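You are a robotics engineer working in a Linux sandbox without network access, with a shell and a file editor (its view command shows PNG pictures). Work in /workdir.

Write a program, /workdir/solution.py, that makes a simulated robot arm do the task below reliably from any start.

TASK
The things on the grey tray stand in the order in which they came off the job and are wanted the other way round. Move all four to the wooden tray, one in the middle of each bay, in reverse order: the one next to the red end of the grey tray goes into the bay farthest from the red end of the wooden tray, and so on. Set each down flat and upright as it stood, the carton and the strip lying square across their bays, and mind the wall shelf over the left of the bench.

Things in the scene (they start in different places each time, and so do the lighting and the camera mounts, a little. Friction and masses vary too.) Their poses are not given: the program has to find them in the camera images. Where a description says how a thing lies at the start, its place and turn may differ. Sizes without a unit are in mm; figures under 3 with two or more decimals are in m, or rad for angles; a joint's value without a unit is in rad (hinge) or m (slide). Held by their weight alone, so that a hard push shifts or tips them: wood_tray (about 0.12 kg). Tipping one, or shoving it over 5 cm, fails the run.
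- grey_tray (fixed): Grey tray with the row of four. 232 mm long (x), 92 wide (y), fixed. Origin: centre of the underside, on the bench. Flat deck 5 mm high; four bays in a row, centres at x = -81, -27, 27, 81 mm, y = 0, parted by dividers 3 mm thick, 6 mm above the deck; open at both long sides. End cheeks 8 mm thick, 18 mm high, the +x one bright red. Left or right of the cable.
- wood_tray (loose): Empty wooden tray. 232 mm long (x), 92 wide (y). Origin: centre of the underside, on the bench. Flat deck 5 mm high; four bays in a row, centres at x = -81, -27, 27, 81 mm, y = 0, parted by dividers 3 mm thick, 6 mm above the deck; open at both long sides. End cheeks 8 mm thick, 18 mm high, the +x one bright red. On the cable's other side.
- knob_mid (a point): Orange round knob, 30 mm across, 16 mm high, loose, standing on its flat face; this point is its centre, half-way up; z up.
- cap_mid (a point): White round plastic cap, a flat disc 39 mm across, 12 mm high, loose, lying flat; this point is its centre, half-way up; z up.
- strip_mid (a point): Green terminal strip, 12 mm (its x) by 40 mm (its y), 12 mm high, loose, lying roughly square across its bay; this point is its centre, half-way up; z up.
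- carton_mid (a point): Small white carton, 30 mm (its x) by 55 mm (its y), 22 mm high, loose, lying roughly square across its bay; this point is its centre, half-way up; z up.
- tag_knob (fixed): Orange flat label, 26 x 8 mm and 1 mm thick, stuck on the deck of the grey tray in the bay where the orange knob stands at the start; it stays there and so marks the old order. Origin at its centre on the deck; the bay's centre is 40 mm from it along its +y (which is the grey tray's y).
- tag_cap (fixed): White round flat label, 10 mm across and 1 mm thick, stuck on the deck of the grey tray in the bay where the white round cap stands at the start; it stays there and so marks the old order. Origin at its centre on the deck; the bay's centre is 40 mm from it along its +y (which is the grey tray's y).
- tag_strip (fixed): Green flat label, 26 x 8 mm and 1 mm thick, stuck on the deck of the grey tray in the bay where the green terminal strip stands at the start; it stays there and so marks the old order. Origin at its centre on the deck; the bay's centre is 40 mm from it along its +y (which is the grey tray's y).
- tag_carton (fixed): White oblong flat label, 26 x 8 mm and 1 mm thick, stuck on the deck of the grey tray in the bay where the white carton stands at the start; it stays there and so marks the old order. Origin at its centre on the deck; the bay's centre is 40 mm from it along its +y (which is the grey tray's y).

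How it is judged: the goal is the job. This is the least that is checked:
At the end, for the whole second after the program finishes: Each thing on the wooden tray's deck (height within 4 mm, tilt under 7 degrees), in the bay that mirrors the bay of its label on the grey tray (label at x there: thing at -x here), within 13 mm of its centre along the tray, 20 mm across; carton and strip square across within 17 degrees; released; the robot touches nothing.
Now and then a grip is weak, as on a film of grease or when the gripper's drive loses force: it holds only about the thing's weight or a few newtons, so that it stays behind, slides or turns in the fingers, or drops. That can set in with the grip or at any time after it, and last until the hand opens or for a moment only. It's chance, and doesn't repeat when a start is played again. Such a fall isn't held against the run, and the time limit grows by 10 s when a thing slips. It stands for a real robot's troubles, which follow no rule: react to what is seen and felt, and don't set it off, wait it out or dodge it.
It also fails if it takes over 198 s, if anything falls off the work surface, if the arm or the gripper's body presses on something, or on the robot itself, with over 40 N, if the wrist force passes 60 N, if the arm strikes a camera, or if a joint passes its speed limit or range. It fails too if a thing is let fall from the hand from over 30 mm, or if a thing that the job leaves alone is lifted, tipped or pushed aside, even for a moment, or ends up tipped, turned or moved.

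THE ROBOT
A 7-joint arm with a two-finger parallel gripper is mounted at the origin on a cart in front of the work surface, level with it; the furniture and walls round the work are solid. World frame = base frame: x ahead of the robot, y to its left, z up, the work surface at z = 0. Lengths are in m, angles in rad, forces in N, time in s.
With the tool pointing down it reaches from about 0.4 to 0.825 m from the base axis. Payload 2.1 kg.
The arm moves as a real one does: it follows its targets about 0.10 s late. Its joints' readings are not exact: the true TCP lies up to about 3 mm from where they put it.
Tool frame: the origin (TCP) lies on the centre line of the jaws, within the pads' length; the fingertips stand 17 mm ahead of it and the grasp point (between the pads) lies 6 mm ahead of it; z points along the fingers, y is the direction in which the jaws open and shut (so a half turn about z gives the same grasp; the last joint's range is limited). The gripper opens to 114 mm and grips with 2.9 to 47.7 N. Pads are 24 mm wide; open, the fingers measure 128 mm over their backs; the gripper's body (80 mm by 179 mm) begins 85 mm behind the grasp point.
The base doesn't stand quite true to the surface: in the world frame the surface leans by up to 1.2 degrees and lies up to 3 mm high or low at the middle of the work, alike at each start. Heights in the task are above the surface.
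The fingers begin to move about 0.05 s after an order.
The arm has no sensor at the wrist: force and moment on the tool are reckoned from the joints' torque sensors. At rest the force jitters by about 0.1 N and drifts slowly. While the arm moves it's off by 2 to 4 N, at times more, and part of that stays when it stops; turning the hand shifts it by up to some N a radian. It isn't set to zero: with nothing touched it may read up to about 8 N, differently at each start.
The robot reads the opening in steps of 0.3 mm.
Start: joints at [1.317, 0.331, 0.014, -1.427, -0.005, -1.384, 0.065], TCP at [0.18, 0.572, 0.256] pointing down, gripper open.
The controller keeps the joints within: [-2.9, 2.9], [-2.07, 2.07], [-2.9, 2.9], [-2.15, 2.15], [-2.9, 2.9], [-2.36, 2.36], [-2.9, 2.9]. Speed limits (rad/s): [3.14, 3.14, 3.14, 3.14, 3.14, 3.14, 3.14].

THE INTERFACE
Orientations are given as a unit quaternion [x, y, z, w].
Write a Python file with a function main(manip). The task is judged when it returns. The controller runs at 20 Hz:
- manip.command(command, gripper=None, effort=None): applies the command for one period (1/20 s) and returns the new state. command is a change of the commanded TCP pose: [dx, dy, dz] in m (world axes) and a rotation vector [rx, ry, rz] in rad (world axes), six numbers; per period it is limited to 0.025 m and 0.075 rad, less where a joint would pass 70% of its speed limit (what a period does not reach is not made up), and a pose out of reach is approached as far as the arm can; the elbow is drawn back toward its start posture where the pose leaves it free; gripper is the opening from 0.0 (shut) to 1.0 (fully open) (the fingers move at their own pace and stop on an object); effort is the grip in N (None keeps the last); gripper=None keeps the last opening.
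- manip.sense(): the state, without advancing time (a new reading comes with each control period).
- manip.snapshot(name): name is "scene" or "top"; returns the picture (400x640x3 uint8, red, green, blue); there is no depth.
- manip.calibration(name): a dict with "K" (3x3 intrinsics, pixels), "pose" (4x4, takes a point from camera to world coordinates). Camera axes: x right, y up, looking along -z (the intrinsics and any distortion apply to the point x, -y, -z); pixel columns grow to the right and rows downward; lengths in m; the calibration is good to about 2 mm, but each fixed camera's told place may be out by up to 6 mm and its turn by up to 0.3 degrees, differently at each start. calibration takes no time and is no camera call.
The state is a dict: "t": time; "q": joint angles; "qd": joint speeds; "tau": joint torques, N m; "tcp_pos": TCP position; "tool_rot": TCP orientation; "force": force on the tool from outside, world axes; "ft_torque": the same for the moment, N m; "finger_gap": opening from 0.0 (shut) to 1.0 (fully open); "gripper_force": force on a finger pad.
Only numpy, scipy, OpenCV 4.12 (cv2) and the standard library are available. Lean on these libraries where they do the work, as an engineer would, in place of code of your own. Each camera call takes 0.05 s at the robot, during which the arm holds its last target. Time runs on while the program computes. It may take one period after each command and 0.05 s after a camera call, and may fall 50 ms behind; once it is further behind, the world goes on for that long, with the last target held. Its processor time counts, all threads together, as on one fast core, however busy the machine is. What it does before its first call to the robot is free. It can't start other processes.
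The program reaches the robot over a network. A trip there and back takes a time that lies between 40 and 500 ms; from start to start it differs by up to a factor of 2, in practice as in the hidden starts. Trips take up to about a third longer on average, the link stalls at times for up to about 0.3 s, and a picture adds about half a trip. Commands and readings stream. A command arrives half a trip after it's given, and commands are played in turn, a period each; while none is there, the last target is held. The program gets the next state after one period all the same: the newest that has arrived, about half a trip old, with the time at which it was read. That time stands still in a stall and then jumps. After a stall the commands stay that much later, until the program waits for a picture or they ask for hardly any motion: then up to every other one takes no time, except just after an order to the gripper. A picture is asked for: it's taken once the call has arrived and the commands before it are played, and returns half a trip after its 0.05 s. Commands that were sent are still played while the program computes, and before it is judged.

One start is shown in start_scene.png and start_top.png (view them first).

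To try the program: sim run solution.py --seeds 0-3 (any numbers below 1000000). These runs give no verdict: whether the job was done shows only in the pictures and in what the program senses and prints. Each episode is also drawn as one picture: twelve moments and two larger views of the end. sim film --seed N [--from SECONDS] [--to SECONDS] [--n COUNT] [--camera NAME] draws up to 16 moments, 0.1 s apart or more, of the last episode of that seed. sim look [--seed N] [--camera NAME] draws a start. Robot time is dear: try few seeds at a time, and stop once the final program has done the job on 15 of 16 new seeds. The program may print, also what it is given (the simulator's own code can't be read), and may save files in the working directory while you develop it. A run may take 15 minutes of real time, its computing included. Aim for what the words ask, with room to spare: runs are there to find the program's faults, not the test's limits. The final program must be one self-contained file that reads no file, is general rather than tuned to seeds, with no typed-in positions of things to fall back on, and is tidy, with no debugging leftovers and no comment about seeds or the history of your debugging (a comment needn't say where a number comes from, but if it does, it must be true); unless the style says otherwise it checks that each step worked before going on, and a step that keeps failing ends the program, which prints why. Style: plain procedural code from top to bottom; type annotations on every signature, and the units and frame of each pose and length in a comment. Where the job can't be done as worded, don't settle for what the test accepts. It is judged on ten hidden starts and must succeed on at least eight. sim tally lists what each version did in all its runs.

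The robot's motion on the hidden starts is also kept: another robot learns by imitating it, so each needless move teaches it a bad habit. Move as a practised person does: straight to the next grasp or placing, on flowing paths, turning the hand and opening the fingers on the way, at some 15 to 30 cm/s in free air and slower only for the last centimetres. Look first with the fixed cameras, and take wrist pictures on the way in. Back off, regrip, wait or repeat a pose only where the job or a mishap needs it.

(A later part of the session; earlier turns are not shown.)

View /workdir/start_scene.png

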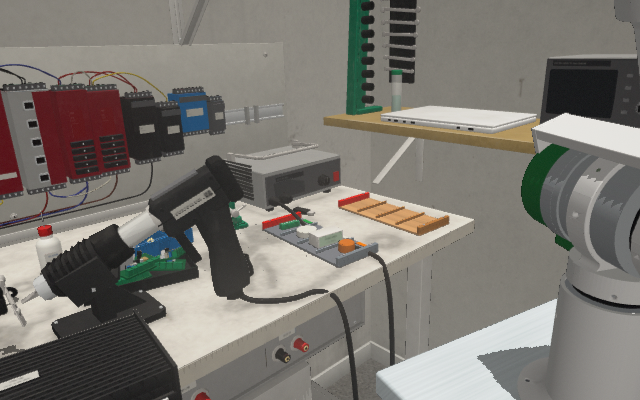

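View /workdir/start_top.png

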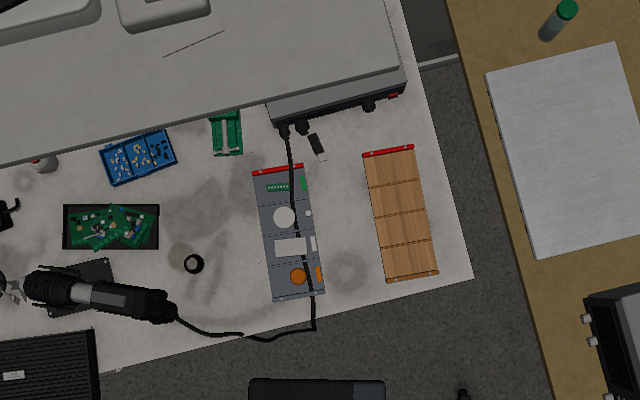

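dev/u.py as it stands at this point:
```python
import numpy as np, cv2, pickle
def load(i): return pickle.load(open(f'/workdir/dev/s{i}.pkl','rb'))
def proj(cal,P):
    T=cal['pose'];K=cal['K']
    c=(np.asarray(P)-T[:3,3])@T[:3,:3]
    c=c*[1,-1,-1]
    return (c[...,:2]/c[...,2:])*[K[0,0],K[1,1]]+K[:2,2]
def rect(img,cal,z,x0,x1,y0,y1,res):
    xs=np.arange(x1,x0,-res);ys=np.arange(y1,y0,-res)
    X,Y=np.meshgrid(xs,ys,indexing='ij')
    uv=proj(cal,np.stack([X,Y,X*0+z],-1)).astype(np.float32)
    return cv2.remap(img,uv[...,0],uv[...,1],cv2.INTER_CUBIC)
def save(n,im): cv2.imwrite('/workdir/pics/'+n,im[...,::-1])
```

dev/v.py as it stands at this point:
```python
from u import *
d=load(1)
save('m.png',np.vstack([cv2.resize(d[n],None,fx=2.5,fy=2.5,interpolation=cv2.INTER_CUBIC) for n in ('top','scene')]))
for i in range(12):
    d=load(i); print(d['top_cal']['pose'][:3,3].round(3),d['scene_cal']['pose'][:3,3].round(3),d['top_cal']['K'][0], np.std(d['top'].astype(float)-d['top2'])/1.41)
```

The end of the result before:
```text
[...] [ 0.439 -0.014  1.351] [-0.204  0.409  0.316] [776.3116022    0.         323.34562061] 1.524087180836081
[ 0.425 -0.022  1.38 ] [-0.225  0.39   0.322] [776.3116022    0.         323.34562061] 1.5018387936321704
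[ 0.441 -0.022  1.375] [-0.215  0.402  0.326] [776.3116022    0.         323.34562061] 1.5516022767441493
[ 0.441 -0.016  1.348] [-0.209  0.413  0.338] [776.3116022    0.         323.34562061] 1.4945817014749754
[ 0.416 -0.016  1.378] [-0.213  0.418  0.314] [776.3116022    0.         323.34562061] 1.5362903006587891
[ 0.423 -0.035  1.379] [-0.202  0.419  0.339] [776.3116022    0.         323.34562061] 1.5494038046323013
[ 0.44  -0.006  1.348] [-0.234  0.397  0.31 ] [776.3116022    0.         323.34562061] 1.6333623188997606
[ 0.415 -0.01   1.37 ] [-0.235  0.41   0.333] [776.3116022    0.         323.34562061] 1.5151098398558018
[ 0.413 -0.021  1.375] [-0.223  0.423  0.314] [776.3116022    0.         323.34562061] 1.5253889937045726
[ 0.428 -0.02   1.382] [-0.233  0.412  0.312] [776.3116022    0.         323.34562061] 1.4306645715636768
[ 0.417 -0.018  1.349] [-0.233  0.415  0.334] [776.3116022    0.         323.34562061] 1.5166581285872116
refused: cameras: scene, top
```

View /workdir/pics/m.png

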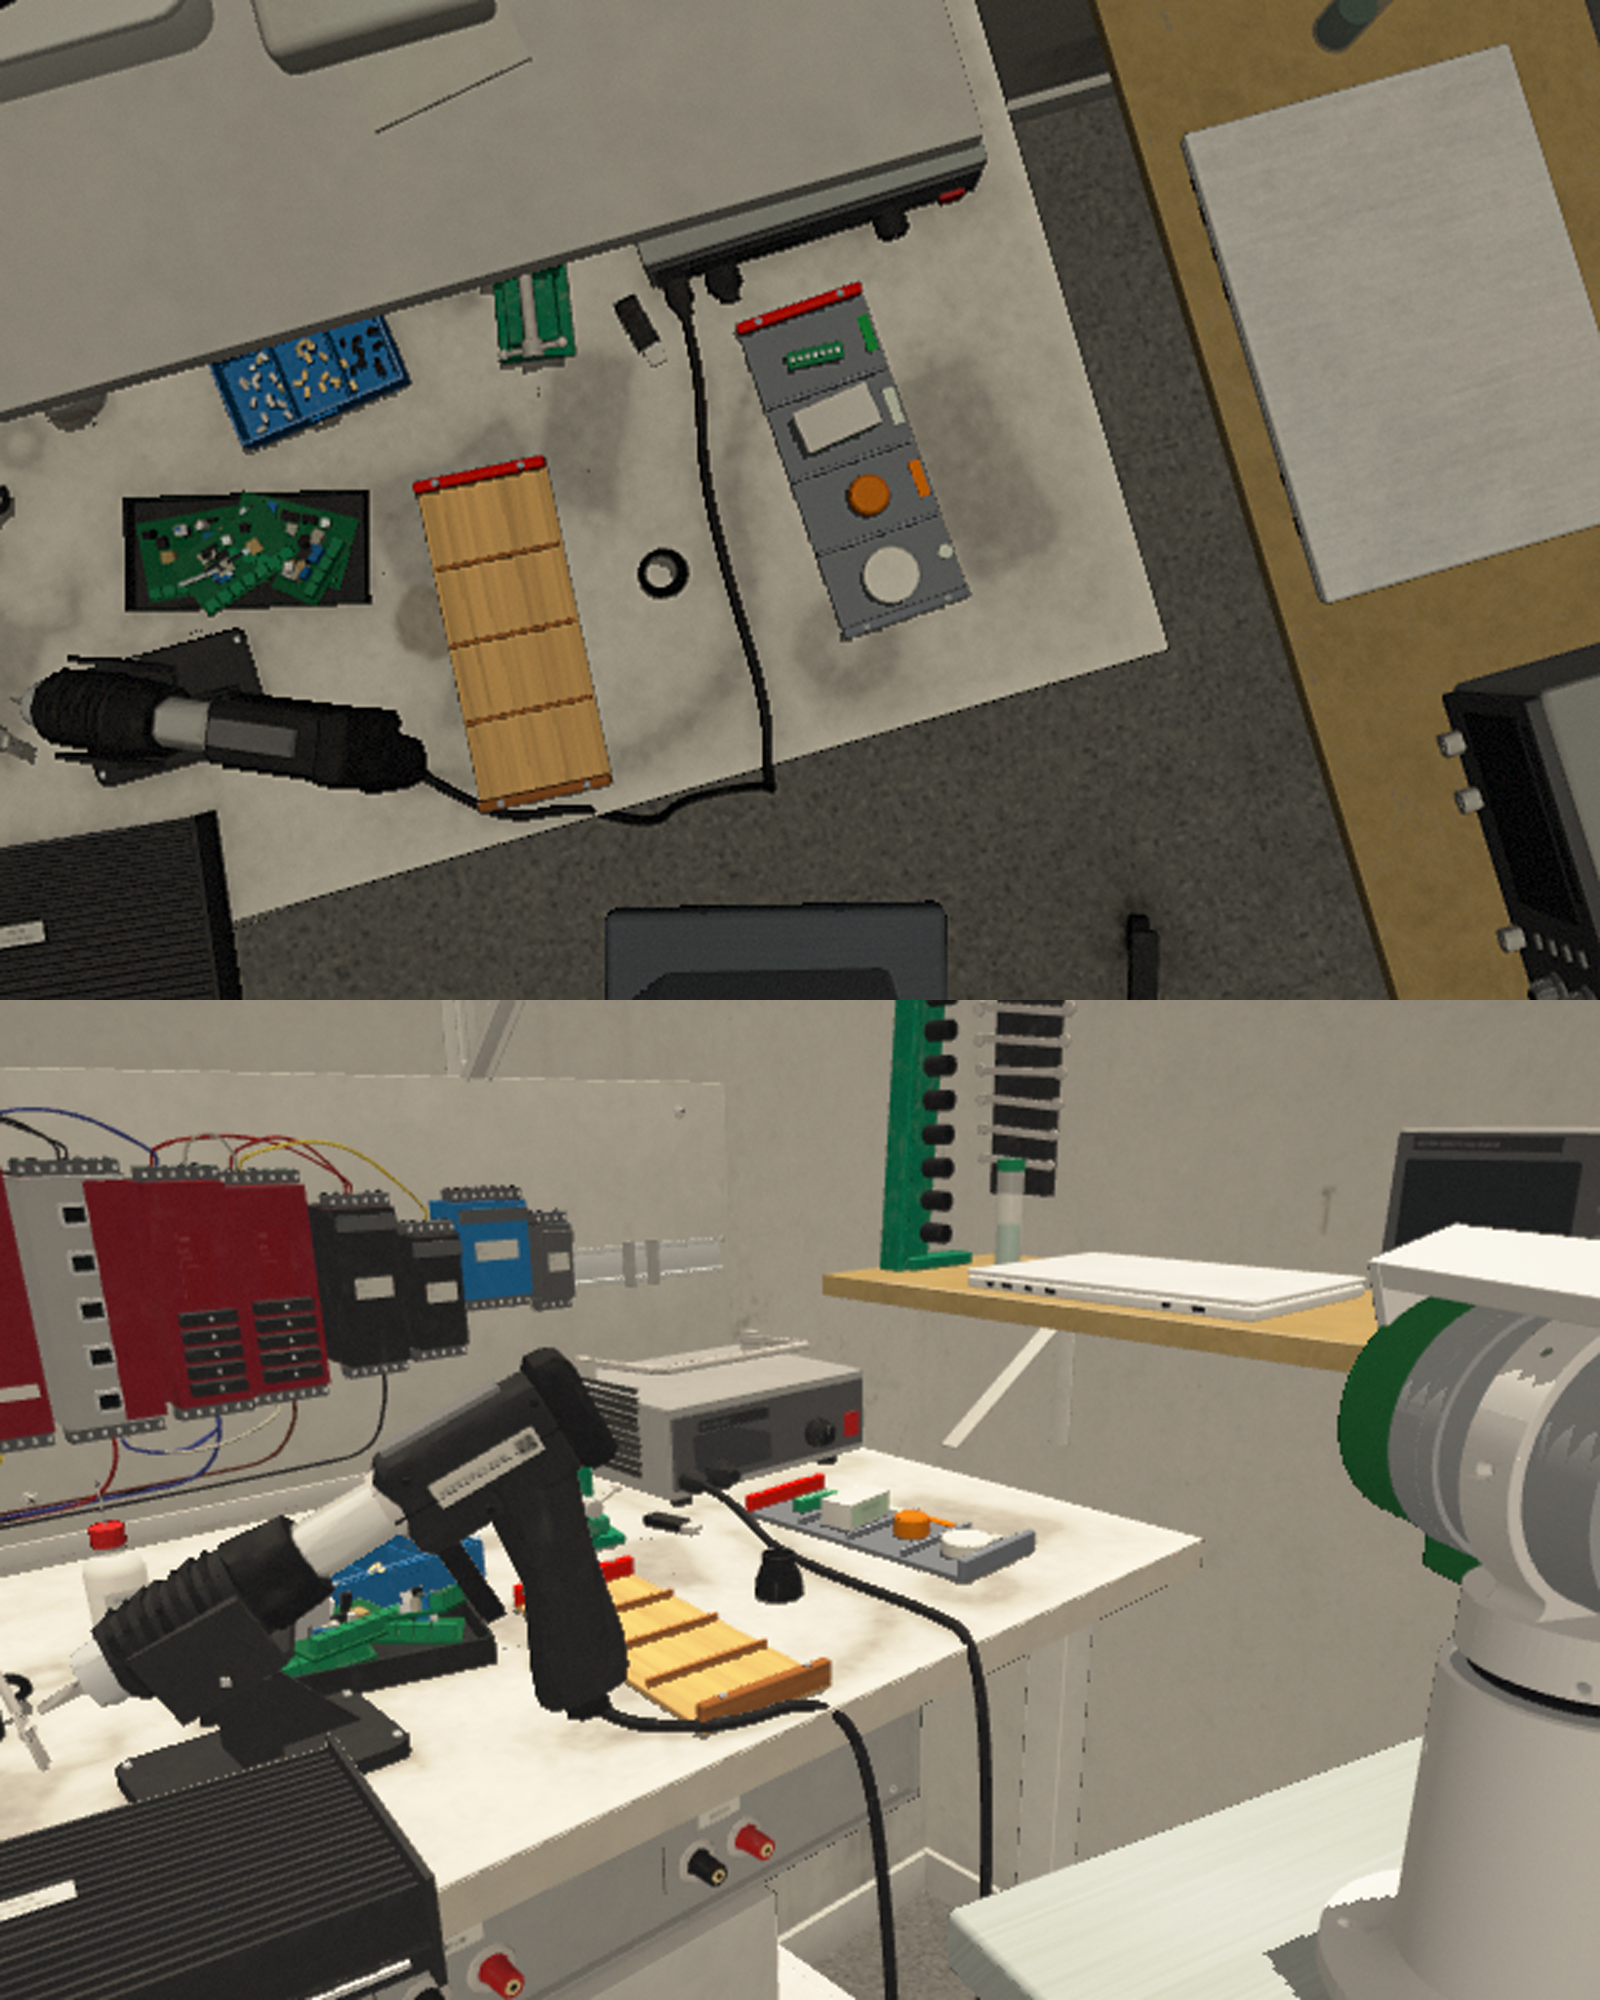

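```bash
cd /workdir/dev; cat >> u.py <<'E'
def ray(cal,uv):
    K=cal['K'];T=cal['pose']
    d=np.array([(uv[0]-K[0,2])/K[0,0],-(uv[1]-K[1,2])/K[1,1],-1.])
    d=T[:3,:3]@d
    return T[:3,3],d/np.linalg.norm(d)
def tri(rs):
    A=sum(np.eye(3)-np.outer(d,d) for o,d in rs);b=sum((np.eye(3)-np.outer(d,d))@o for o,d in rs)
    p=np.linalg.solve(A,b)
    return p,max(np.linalg.norm(np.cross(p-o,d)) for o,d in rs)
def onz(cal,uv,z):
    o,d=ray(cal,uv);return o+d*(z-o[2])/d[2]
E
cat > v.py <<'E'
from u import *
np.set_printoptions(precision=3,suppress=True)
d=load(1)
def t(n,a,b):
    print(n,*tri([ray(d['top_cal'],(np.array(a)+.5)/2.5-.5),ray(d['scene_cal'],(np.array(b)-[0,1000]+.5)/2.5-.5)]))
t('gun top',(345,750),(540,1352));t('gun rear',(395,755),(608,1440));t('gun foot',(425,770),(595,1705));t('gun front',(210,725),(378,1455))
t('ps L',(650,272),(667,1415));t('ps R',(985,160),(862,1375))
t('bench corner',(1168,650),(1202,1540));t('laptop',(1183,138),(970,1270));t('laptop2',(1325,600),(1255,1305))
t('black box',(215,812),(333,1740));t('nozzle',(662,572),(780,1552)); t('vise',(528,275),(585,1470));t('scope',(1445,695),(1400,1130))
# shelf by parallax
sift=cv2.SIFT_create(contrastThreshold=0.01)
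from scipy.optimize import minimize_scalar
for z in np.arange(0.35,0.9,0.05):
    offs=[]
    for i in range(12):
        D=load(i);g=D['top'].astype(float).mean(2)
        im=rect(D['top'],D['top_cal'],z,0.45,0.85,0.0,0.1,0.0005).astype(float).mean(2)
        M=np.float32([[1,0,0],[0.28,1,0]])
        pr=[]
        # shelf edge: first strong dark step from the top in each column
        for c in range(0,200,10):
            col=cv2.GaussianBlur(im,(0,0),1.5)[:,c];gr=np.diff(col)/(col[1:]+5)
            k=np.where((gr<-0.05)&(col[1:]>20)&(np.arange(len(gr))>0))[0]
            pr.append(k)
        offs.append(im)
    S=np.array([(o-o.mean())/o.std() for o in offs])
    print(z)
E
python3 v.py | head -13
cat > v2.py <<'E'
from u import *
np.set_printoptions(precision=3,suppress=True)
# shelf front edge: line fit in each image, then intersect planes
pl=[]
for i in range(12):
    D=load(i);g=D['top'].astype(float).mean(2)
    pts=[]
    for c in range(20,380,4):
        r0=int(165-c*0.27)
        lo=max(r0-32,0)
        col=g[lo:r0+32,c];ref=np.median(col[:6])
        k=np.where(col<0.75*ref)[0]
        if len(k) and k[0]>0:
            k=k[0];pts.append((c,lo+k-1+(col[k-1]-0.8*ref)/(col[k-1]-col[k])))
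    pts=np.float32(pts);l=cv2.fitLine(pts,cv2.DIST_HUBER,0.5,.01,.01).ravel()
    a=l[2:]-150*l[:2];b=l[2:]+150*l[:2];pl.append((D['top_cal'],a,b))
for z in np.arange(0.3,0.95,0.05):
    xs=[]
    for cal,a,b in pl:
        A=onz(cal,a,z);B=onz(cal,b,z);s=(B[0]-A[0])/(B[1]-A[1]);xs.append((A[0]+s*(0.05-A[1]),s))
    xs=np.array(xs);print(round(z,2),xs.mean(0),xs.std(0)*1000)
E
python3 v2.py
```

View /workdir/pics/part_0_1.png

```text
gun top [0.387 0.249 0.206] 0.00259209130017388
gun rear [0.379 0.225 0.159] 0.0026141216725949165
gun foot [0.364 0.239 0.016] 0.0037698439977106287
gun front [0.4   0.336 0.162] 0.003032041830367629
ps L [0.689 0.072 0.09 ] 0.0004367921487970154
ps R [ 0.759 -0.151  0.088] 0.0018564180531866373
bench corner [ 0.435 -0.278 -0.   ] 0.00047596034368113817
laptop [ 0.747 -0.264  0.181] 0.0021658173890272358
laptop2 [ 0.463 -0.34   0.177] 0.0005704880083158619
black box [0.339 0.373 0.043] 0.002324860508892219
nozzle [0.493 0.069 0.033] 0.0019451512047550755
vise [0.692 0.15  0.054] 0.0077803119325918196
scope [ 0.397 -0.376  0.307] 0.014191150917043161
0.3 [ 0.68  -0.268] [6.312 2.847]
0.35 [ 0.668 -0.268] [5.746 2.847]
0.4 [ 0.655 -0.268] [5.214 2.847]
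0.45 [ 0.642 -0.268] [4.726 2.847]
0.5 [ 0.63  -0.268] [4.296 2.847]
0.55 [ 0.617 -0.268] [3.945 2.847]
0.6 [ 0.604 -0.268] [3.695 2.847]
0.65 [ 0.592 -0.268] [3.567 2.847]
0.7 [ 0.579 -0.268] [3.573 2.847]
0.75 [ 0.566 -0.268] [3.715 2.847]
0.8 [ 0.554 -0.268] [3.976 2.847]
0.85 [ 0.541 -0.268] [4.336 2.847]
0.9 [ 0.528 -0.268] [4.772 2.847]
```

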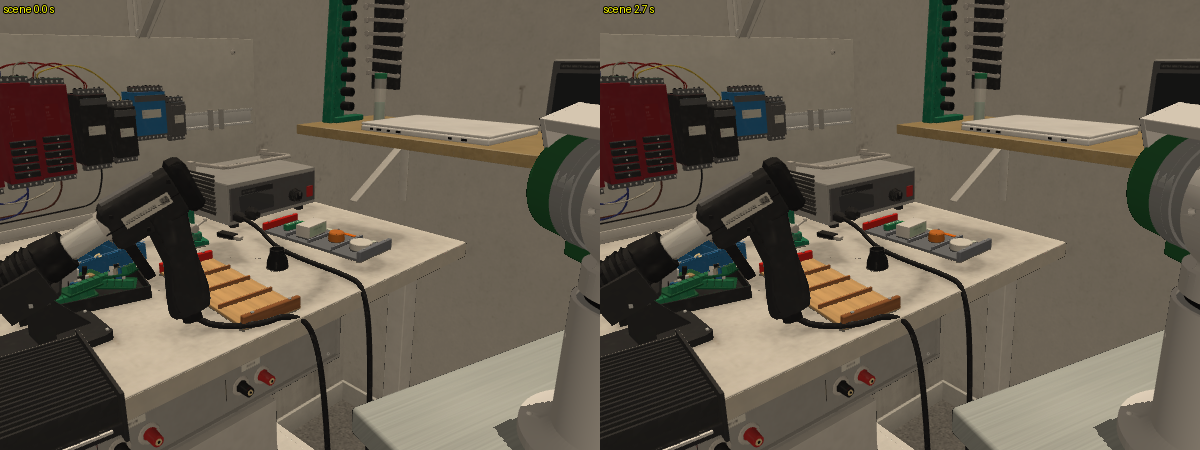

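```bash
cd /workdir; cat > dev/ex1.py <<'E'
import numpy as np, cv2, pickle
from scipy.spatial.transform import Rotation as R
def main(manip):
    s=manip.sense(); log=[]; shots=[]
    P=s['tcp_pos'].copy(); Q=R.from_quat(s['tool_rot'])
    def down(yaw): return R.from_euler('z',yaw)*R.from_euler('x',np.pi)
    def go(p,q,T,g=None):
        nonlocal P,Q
        p0,q0=P.copy(),Q; rv=(q*q0.inv()).as_rotvec(); n=int(T*20)
        for i in range(1,n+11):
            u=min(i/n,1); u=u*u*(3-2*u)
            pn=p0+(np.array(p)-p0)*u; qn=R.from_rotvec(rv*u)*q0
            st=manip.command(np.r_[pn-P,(qn*Q.inv()).as_rotvec()],gripper=g); P,Q=pn,qn
            log.append((P.copy(),Q.as_quat(),st))
    def shot():
        a=manip.snapshot('top');b=manip.snapshot('scene');shots.append((a,b,manip.sense()))
    shot()
    go([0.42,0.25,0.28],down(0.6),2.0);shot()
    go([0.5,0.05,0.22],down(0.2),1.5,0.7);shot()
    go([0.5,0.0,0.09],down(0.2),1.2);shot()
    go([0.6,-0.12,0.09],down(0.2),1.2,0.3);shot()
    go([0.55,-0.05,0.09],down(0.2+1.57),1.8,1.0);shot()
    go([0.45,0.02,0.09],down(0.2-1.2),3,0.0);shot()
    go([0.45,0.02,0.12],R.from_euler('y',-0.4)*down(0.2),2,0.5);shot()
    pickle.dump(dict(log=log,shots=shots,top_cal=manip.calibration('top'),scene_cal=manip.calibration('scene')),open('dev/ex1.pkl','wb'))
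E
sim run dev/ex1.py --seeds 0; cd dev; cat > v.py <<'E'
from u import *
np.set_printoptions(precision=4,suppress=True,linewidth=200)
d=pickle.load(open('ex1.pkl','rb'))
S=d['shots'][1:]
save('m.png',np.vstack([np.hstack([s[0],s[1]]) for s in S[:4]]))
save('m2.png',np.vstack([np.hstack([s[0],s[1]]) for s in S[4:]]))
for P,Q,s in d['log'][::5]: print(round(s['t'],2),P,(s['tcp_pos']-P)*1000,s['force'].round(1),round(s['finger_gap'],3),round(s['gripper_force'],1),s['q'].round(2))
E
python3 v.py
```

View /workdir/pics/m.png

View /workdir/pics/m2.png

```text
seed 0: ran (22.51 s)
  peaks (forces smoothed over 0.04 s; joint_speed as a share of its limit): {'wrist_N': 1.6, 'joint_speed': 0.55}
seed 0 drawn, picture: /workdir/pics/film_15_0.png
1 run
0.58 [0.1795 0.5718 0.2511] [-0.2665  0.5226 -0.0711] [ 1.2  0.2 -3.7] 1.0 0.0 [ 1.32  0.33  0.02 -1.43 -0.   -1.38  0.07]
0.82 [0.1937 0.5528 0.2528] [-14.4277  19.4989  -1.759 ] [ 1.7  0.9 -3.7] 1.0 0.0 [ 1.32  0.33  0.02 -1.43 -0.   -1.38  0.07]
1.08 [0.2237 0.5127 0.2564] [-31.8768  42.3584  -0.8267] [ 0.1  2.9 -3.9] 1.0 0.0 [ 1.3   0.31 -0.   -1.46  0.   -1.38  0.07]
1.34 [0.2639 0.4589 0.2613] [-39.4799  54.3295  -0.3575] [ 1.4  2.  -3.4] 1.0 0.0 [ 1.26  0.25 -0.05 -1.52  0.01 -1.37  0.07]
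1.58 [0.3085 0.3991 0.2666] [-45.1791  62.2938  -0.8271] [ 4.   3.3 -3.7] 1.0 0.0 [ 1.21  0.2  -0.1  -1.58  0.02 -1.36  0.07]
1.84 [0.3521 0.3408 0.2718] [-42.4869  59.2599  -0.5436] [ 2.2  2.2 -4.1] 1.0 0.0 [ 1.13  0.15 -0.16 -1.62  0.02 -1.37  0.06]
2.08 [0.3889 0.2916 0.2763] [-35.9534  50.4845   0.1517] [ 4.1  1.3 -3.9] 1.0 0.0 [ 1.04  0.13 -0.22 -1.64  0.03 -1.37  0.03]
2.33 [0.4133 0.259  0.2792] [-25.8544  33.8911   0.0043] [ 5.6  1.1 -5.1] 1.0 0.0 [ 0.96  0.13 -0.26 -1.64  0.03 -1.38  0.01]
2.59 [0.42 0.25 0.28] [-7.1535  7.8375  3.6384] [ 6.1  0.8 -4. ] 1.0 0.0 [ 0.89  0.13 -0.28 -1.63  0.04 -1.39 -0.01]
2.83 [0.42 0.25 0.28] [ 1.209  -1.3581  4.5213] [ 5.5 -0.5 -3.6] 1.0 0.0 [ 0.86  0.13 -0.27 -1.62  0.04 -1.39 -0.02]
3.71 [0.4203 0.2493 0.2798] [0.8973 0.6946 4.8069] [ 5.8 -0.3 -3.8] 1.0 0.0 [ 0.83  0.13 -0.24 -1.62  0.03 -1.39 -0.01]
3.96 [0.4283 0.2292 0.2738] [-7.3192 19.9778 10.4049] [ 5.2  0.1 -3.1] 0.935 0.0 [ 0.82  0.13 -0.24 -1.63  0.03 -1.39 -0.01]
4.21 [0.4444 0.1891 0.2617] [-16.1542  42.5931  16.6909] [ 7.2  1.2 -3.9] 0.708 0.0 [ 0.79  0.12 -0.24 -1.64  0.03 -1.38 -0.02]
4.46 [0.464 0.14  0.247] [-19.4701  51.0571  21.2318] [ 7.8 -0.9 -1.8] 0.7 0.0 [ 0.72  0.12 -0.26 -1.66  0.03 -1.35 -0.03]
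4.71 [0.4827 0.0932 0.233 ] [-18.6193  48.7031  20.7969] [ 7.8 -1.3 -1.3] 0.7 0.0 [ 0.64  0.14 -0.3  -1.68  0.04 -1.32 -0.04]
4.95 [0.4961 0.0597 0.2229] [-13.5832  34.6583  17.1441] [ 7.4 -2.3 -4.4] 0.7 0.0 [ 0.55  0.17 -0.32 -1.69  0.05 -1.29 -0.06]
5.19 [0.5  0.05 0.22] [-5.6899 10.2683  7.9589] [ 6.6 -4.6 -1.4] 0.7 0.0 [ 0.48  0.19 -0.33 -1.69  0.06 -1.27 -0.08]
5.45 [0.5  0.05 0.22] [ 0.0998 -1.2262  3.9729] [ 7.2 -3.6 -2.8] 0.7 0.0 [ 0.44  0.2  -0.32 -1.68  0.07 -1.26 -0.08]
6.3 [0.5    0.0497 0.2193] [1.2639 0.2656 5.3013] [ 8.9 -3.  -4.9] 0.7 0.0 [ 0.41  0.2  -0.27 -1.69  0.05 -1.26 -0.07]
6.56 [0.5    0.0422 0.1997] [ 1.2346  7.5232 23.9377] [ 8.2 -3.3 -4. ] 0.7 0.0 [ 0.41  0.2  -0.27 -1.69  0.05 -1.26 -0.07]
6.82 [0.5    0.0281 0.1631] [ 0.872  15.0368 42.8691] [ 6.9 -3.2 -2.9] 0.7 0.0 [ 0.38  0.2  -0.26 -1.72  0.05 -1.22 -0.09]
7.05 [0.5    0.013  0.1237] [ 1.1276 17.096  49.1779] [ 7.3 -3.7 -1.6] 0.7 0.0 [ 0.35  0.23 -0.25 -1.77  0.06 -1.14 -0.12]
7.31 [0.5    0.0021 0.0956] [ 1.0104 11.3092 36.3419] [ 8.4 -4.7 -3.2] 0.7 0.0 [ 0.31  0.27 -0.24 -1.82  0.07 -1.05 -0.16]
7.57 [0.5  0.   0.09] [ 0.8574  1.5893 11.5889] [ 8.6 -2.6 -2.3] 0.7 0.0 [ 0.27  0.3  -0.23 -1.86  0.08 -0.99 -0.19]
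7.82 [0.5  0.   0.09] [1.1381 0.065  4.3904] [ 9.4 -2.8 -3.1] 0.7 0.0 [ 0.26  0.31 -0.22 -1.87  0.08 -0.97 -0.19]
8.69 [ 0.502  -0.0024  0.09  ] [-0.8919  2.3255  4.4515] [ 8.3 -3.5 -2.4] 0.7 0.0 [ 0.24  0.3  -0.2  -1.87  0.07 -0.97 -0.19]
8.93 [ 0.5206 -0.0247  0.09  ] [-19.3774  23.7308   4.4176] [ 7.6 -3.3 -2.6] 0.589 0.0 [ 0.24  0.3  -0.19 -1.87  0.07 -0.97 -0.19]
9.19 [ 0.55 -0.06  0.09] [-29.9574  36.1325   4.9235] [ 7.4 -5.2 -2.3] 0.317 0.0 [ 0.18  0.34 -0.18 -1.82  0.07 -0.99 -0.24]
9.44 [ 0.5794 -0.0953  0.09  ] [-29.3051  35.7137   4.6297] [ 6.  -1.9 -3.4] 0.3 0.0 [ 0.1   0.39 -0.17 -1.74  0.08 -1.   -0.3 ]
9.69 [ 0.598  -0.1176  0.09  ] [-23.3191  24.8528   4.6427] [ 7.7 -3.7 -3.8] 0.3 0.0 [ 0.02  0.45 -0.16 -1.66  0.08 -1.03 -0.35]
9.94 [ 0.6  -0.12  0.09] [-3.0474  4.6687  4.4387] [ 7.8 -3.3 -3. ] 0.3 0.0 [-0.03  0.49 -0.14 -1.6   0.08 -1.05 -0.38]
10.19 [ 0.6  -0.12  0.09] [ 1.1685 -0.428   4.1556] [ 7.6 -2.6 -3.3] 0.3 0.0 [-0.05  0.5  -0.12 -1.58  0.07 -1.06 -0.39]
11.08 [ 0.599  -0.1186  0.09  ] [ 2.1413 -1.4257  4.5315] [ 8.1 -3.5 -3.3] 0.3 0.0 [-0.06  0.49 -0.11 -1.59  0.06 -1.06 -0.38]
11.33 [ 0.5937 -0.1112  0.09  ] [ 6.093  -7.5795  4.4532] [ 7.1 -4.4 -4.7] 0.469 0.0 [-0.07  0.49 -0.1  -1.59  0.05 -1.06 -0.4 ]
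11.59 [ 0.5851 -0.0992  0.09  ] [  9.5484 -12.3302   4.5207] [ 8.4 -2.5 -2.5] 0.773 0.0 [-0.08  0.47 -0.06 -1.62  0.03 -1.05 -0.54]
11.83 [ 0.575 -0.085  0.09 ] [ 11.7345 -15.4712   4.5853] [ 7.1 -2.1 -4.7] 0.992 0.0 [-0.1   0.44 -0.01 -1.65  0.01 -1.04 -0.75]
12.09 [ 0.5649 -0.0708  0.09  ] [ 11.5217 -15.1286   4.6836] [ 4.9  0.3 -2.8] 1.0 0.0 [-0.13  0.41  0.05 -1.7  -0.02 -1.03 -1.03]
12.32 [ 0.5563 -0.0588  0.09  ] [ 10.5677 -13.7593   4.7644] [ 0.9  2.9 -2.9] 1.0 0.0 [-0.15  0.38  0.1  -1.74 -0.04 -1.02 -1.3 ]
12.59 [ 0.551  -0.0514  0.09  ] [ 6.6144 -8.1674  4.835 ] [-0.4  2.3 -3.5] 1.0 0.0 [-0.16  0.36  0.14 -1.77 -0.05 -1.02 -1.56]
12.84 [ 0.55 -0.05  0.09] [ 2.0612 -2.0167  4.8771] [-1.5  0.5 -3.2] 1.0 0.0 [-0.16  0.34  0.16 -1.79 -0.06 -1.01 -1.71]
13.09 [ 0.55 -0.05  0.09] [ 0.7718 -0.2001  4.8392] [-1.4  0.1 -2.9] 1.0 0.0 [-0.15  0.34  0.15 -1.79 -0.05 -1.01 -1.75]
13.93 [ 0.5497 -0.0498  0.09  ] [ 1.3393 -0.2128  4.4504] [-4.   0.9 -2.9] 1.0 0.0 [-0.12  0.35  0.12 -1.79 -0.04 -1.01 -1.76]
14.18 [ 0.5462 -0.0474  0.09  ] [ 4.3448 -2.5254  4.4621] [-3.5  0.8 -2.3] 0.882 0.0 [-0.12  0.35  0.11 -1.79 -0.04 -1.01 -1.75]
14.41 [ 0.5396 -0.0427  0.09  ] [10.0979 -5.1857  4.6509] [-1.1 -0.1 -3.1] 0.615 0.0 [-0.09  0.35  0.09 -1.79 -0.03 -1.01 -1.67]
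14.68 [ 0.5305 -0.0363  0.09  ] [12.678  -6.5511  3.7554] [-0.2  2.7 -5. ] 0.29 0.0 [-0.05  0.34  0.04 -1.8  -0.01 -1.   -1.49]
14.93 [ 0.5195 -0.0287  0.09  ] [14.92   -8.0214  3.8047] [ 2.7  1.2 -4.6] 0.02 0.0 [ 0.    0.33 -0.   -1.81  0.01 -0.99 -1.25]
15.18 [ 0.5075 -0.0202  0.09  ] [16.1653 -8.7884  3.9074] [ 5.3 -0.1 -2.9] 0.005 0.0 [ 0.06  0.32 -0.06 -1.83  0.03 -0.98 -0.95]
15.43 [ 0.495  -0.0115  0.09  ] [17.0628 -9.3468  4.0236] [ 9.1 -1.8 -3.4] 0.005 0.0 [ 0.12  0.31 -0.11 -1.86  0.04 -0.98 -0.62]
15.68 [ 0.4828 -0.003   0.09  ] [16.8652 -9.0873  4.1442] [ 9.4 -3.3 -3.5] 0.005 0.0 [ 0.19  0.29 -0.16 -1.88  0.06 -0.97 -0.27]
15.92 [0.4716 0.0049 0.09  ] [16.2753 -8.589   4.2587] [10.4 -5.  -4.5] 0.005 0.0 [ 0.25  0.28 -0.2  -1.9   0.07 -0.96  0.07]
16.17 [0.462  0.0116 0.09  ] [14.4898 -7.2587  4.369 ] [10.2 -9.3 -4.4] 0.005 0.0 [ 0.3   0.27 -0.25 -1.92  0.07 -0.96  0.4 ]
16.4 [0.4549 0.0166 0.09  ] [12.5017 -5.8119  4.4548] [  7.9 -12.4  -4.6] 0.005 0.0 [ 0.35  0.26 -0.28 -1.94  0.08 -0.95  0.66]
16.68 [0.4507 0.0195 0.09  ] [ 9.2173 -3.0225  4.4969] [  6.4 -13.1  -4.1] 0.005 0.0 [ 0.39  0.25 -0.3  -1.95  0.08 -0.95  0.87]
16.91 [0.45 0.02 0.09] [ 5.6246 -0.9491  4.5603] [  7.8 -15.8  -3.7] 0.005 0.0 [ 0.41  0.24 -0.32 -1.96  0.09 -0.95  1.  ]
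17.18 [0.45 0.02 0.09] [2.403  0.1987 4.436 ] [  6.3 -13.8  -3.2] 0.005 0.0 [ 0.42  0.24 -0.32 -1.97  0.09 -0.95  1.06]
18.12 [0.45   0.02   0.0902] [ 1.0564 -0.1016  4.2725] [  5.7 -15.   -4.5] 0.005 0.0 [ 0.41  0.23 -0.31 -1.97  0.08 -0.95  1.06]
18.38 [0.45   0.02   0.0924] [ 1.098  -0.3276  2.2762] [  5.8 -15.1  -3.9] 0.123 0.0 [ 0.41  0.23 -0.31 -1.97  0.08 -0.94  1.05]
18.62 [0.45   0.02   0.0965] [ 1.038  -1.0305  0.4117] [  5.  -12.6  -5.2] 0.408 0.0 [ 0.42  0.21 -0.3  -1.99  0.05 -0.92  1.  ]
18.88 [0.45   0.02   0.1017] [-1.0992 -0.9995 -0.9586] [  8.4 -13.4  -4.3] 0.499 0.0 [ 0.44  0.17 -0.29 -2.03 -0.01 -0.88  0.91]
19.12 [0.45   0.02   0.1072] [-1.1582 -0.9623 -1.5201] [  7.3 -10.   -3. ] 0.499 0.0 [ 0.47  0.12 -0.29 -2.08 -0.07 -0.81  0.78]
19.38 [0.45   0.02   0.1126] [-1.1121  0.683  -1.359 ] [ 7.3 -8.8 -5. ] 0.499 0.0 [ 0.55  0.08 -0.35 -2.13 -0.12 -0.73  0.61]
19.62 [0.45   0.02   0.1169] [-1.3126  0.7526 -0.0713] [ 8.7 -6.  -1.2] 0.499 0.0 [ 0.91  0.09 -0.69 -2.15 -0.09 -0.65  0.4 ]
19.87 [0.45   0.02   0.1195] [-2.0535  2.0544  0.0108] [ 7.5 -5.4 -2.9] 0.499 0.0 [ 1.28  0.16 -1.07 -2.15  0.07 -0.58  0.11]
20.12 [0.45 0.02 0.12] [-1.8605  2.9818  2.3407] [ 7.4 -3.  -1.5] 0.499 0.0 [ 1.42  0.25 -1.26 -2.15  0.31 -0.55 -0.2 ]
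20.36 [0.45 0.02 0.12] [-0.7347  1.0903  3.5759] [ 7.  -5.1 -1.6] 0.499 0.0 [ 1.43  0.28 -1.29 -2.15  0.37 -0.54 -0.29]
```

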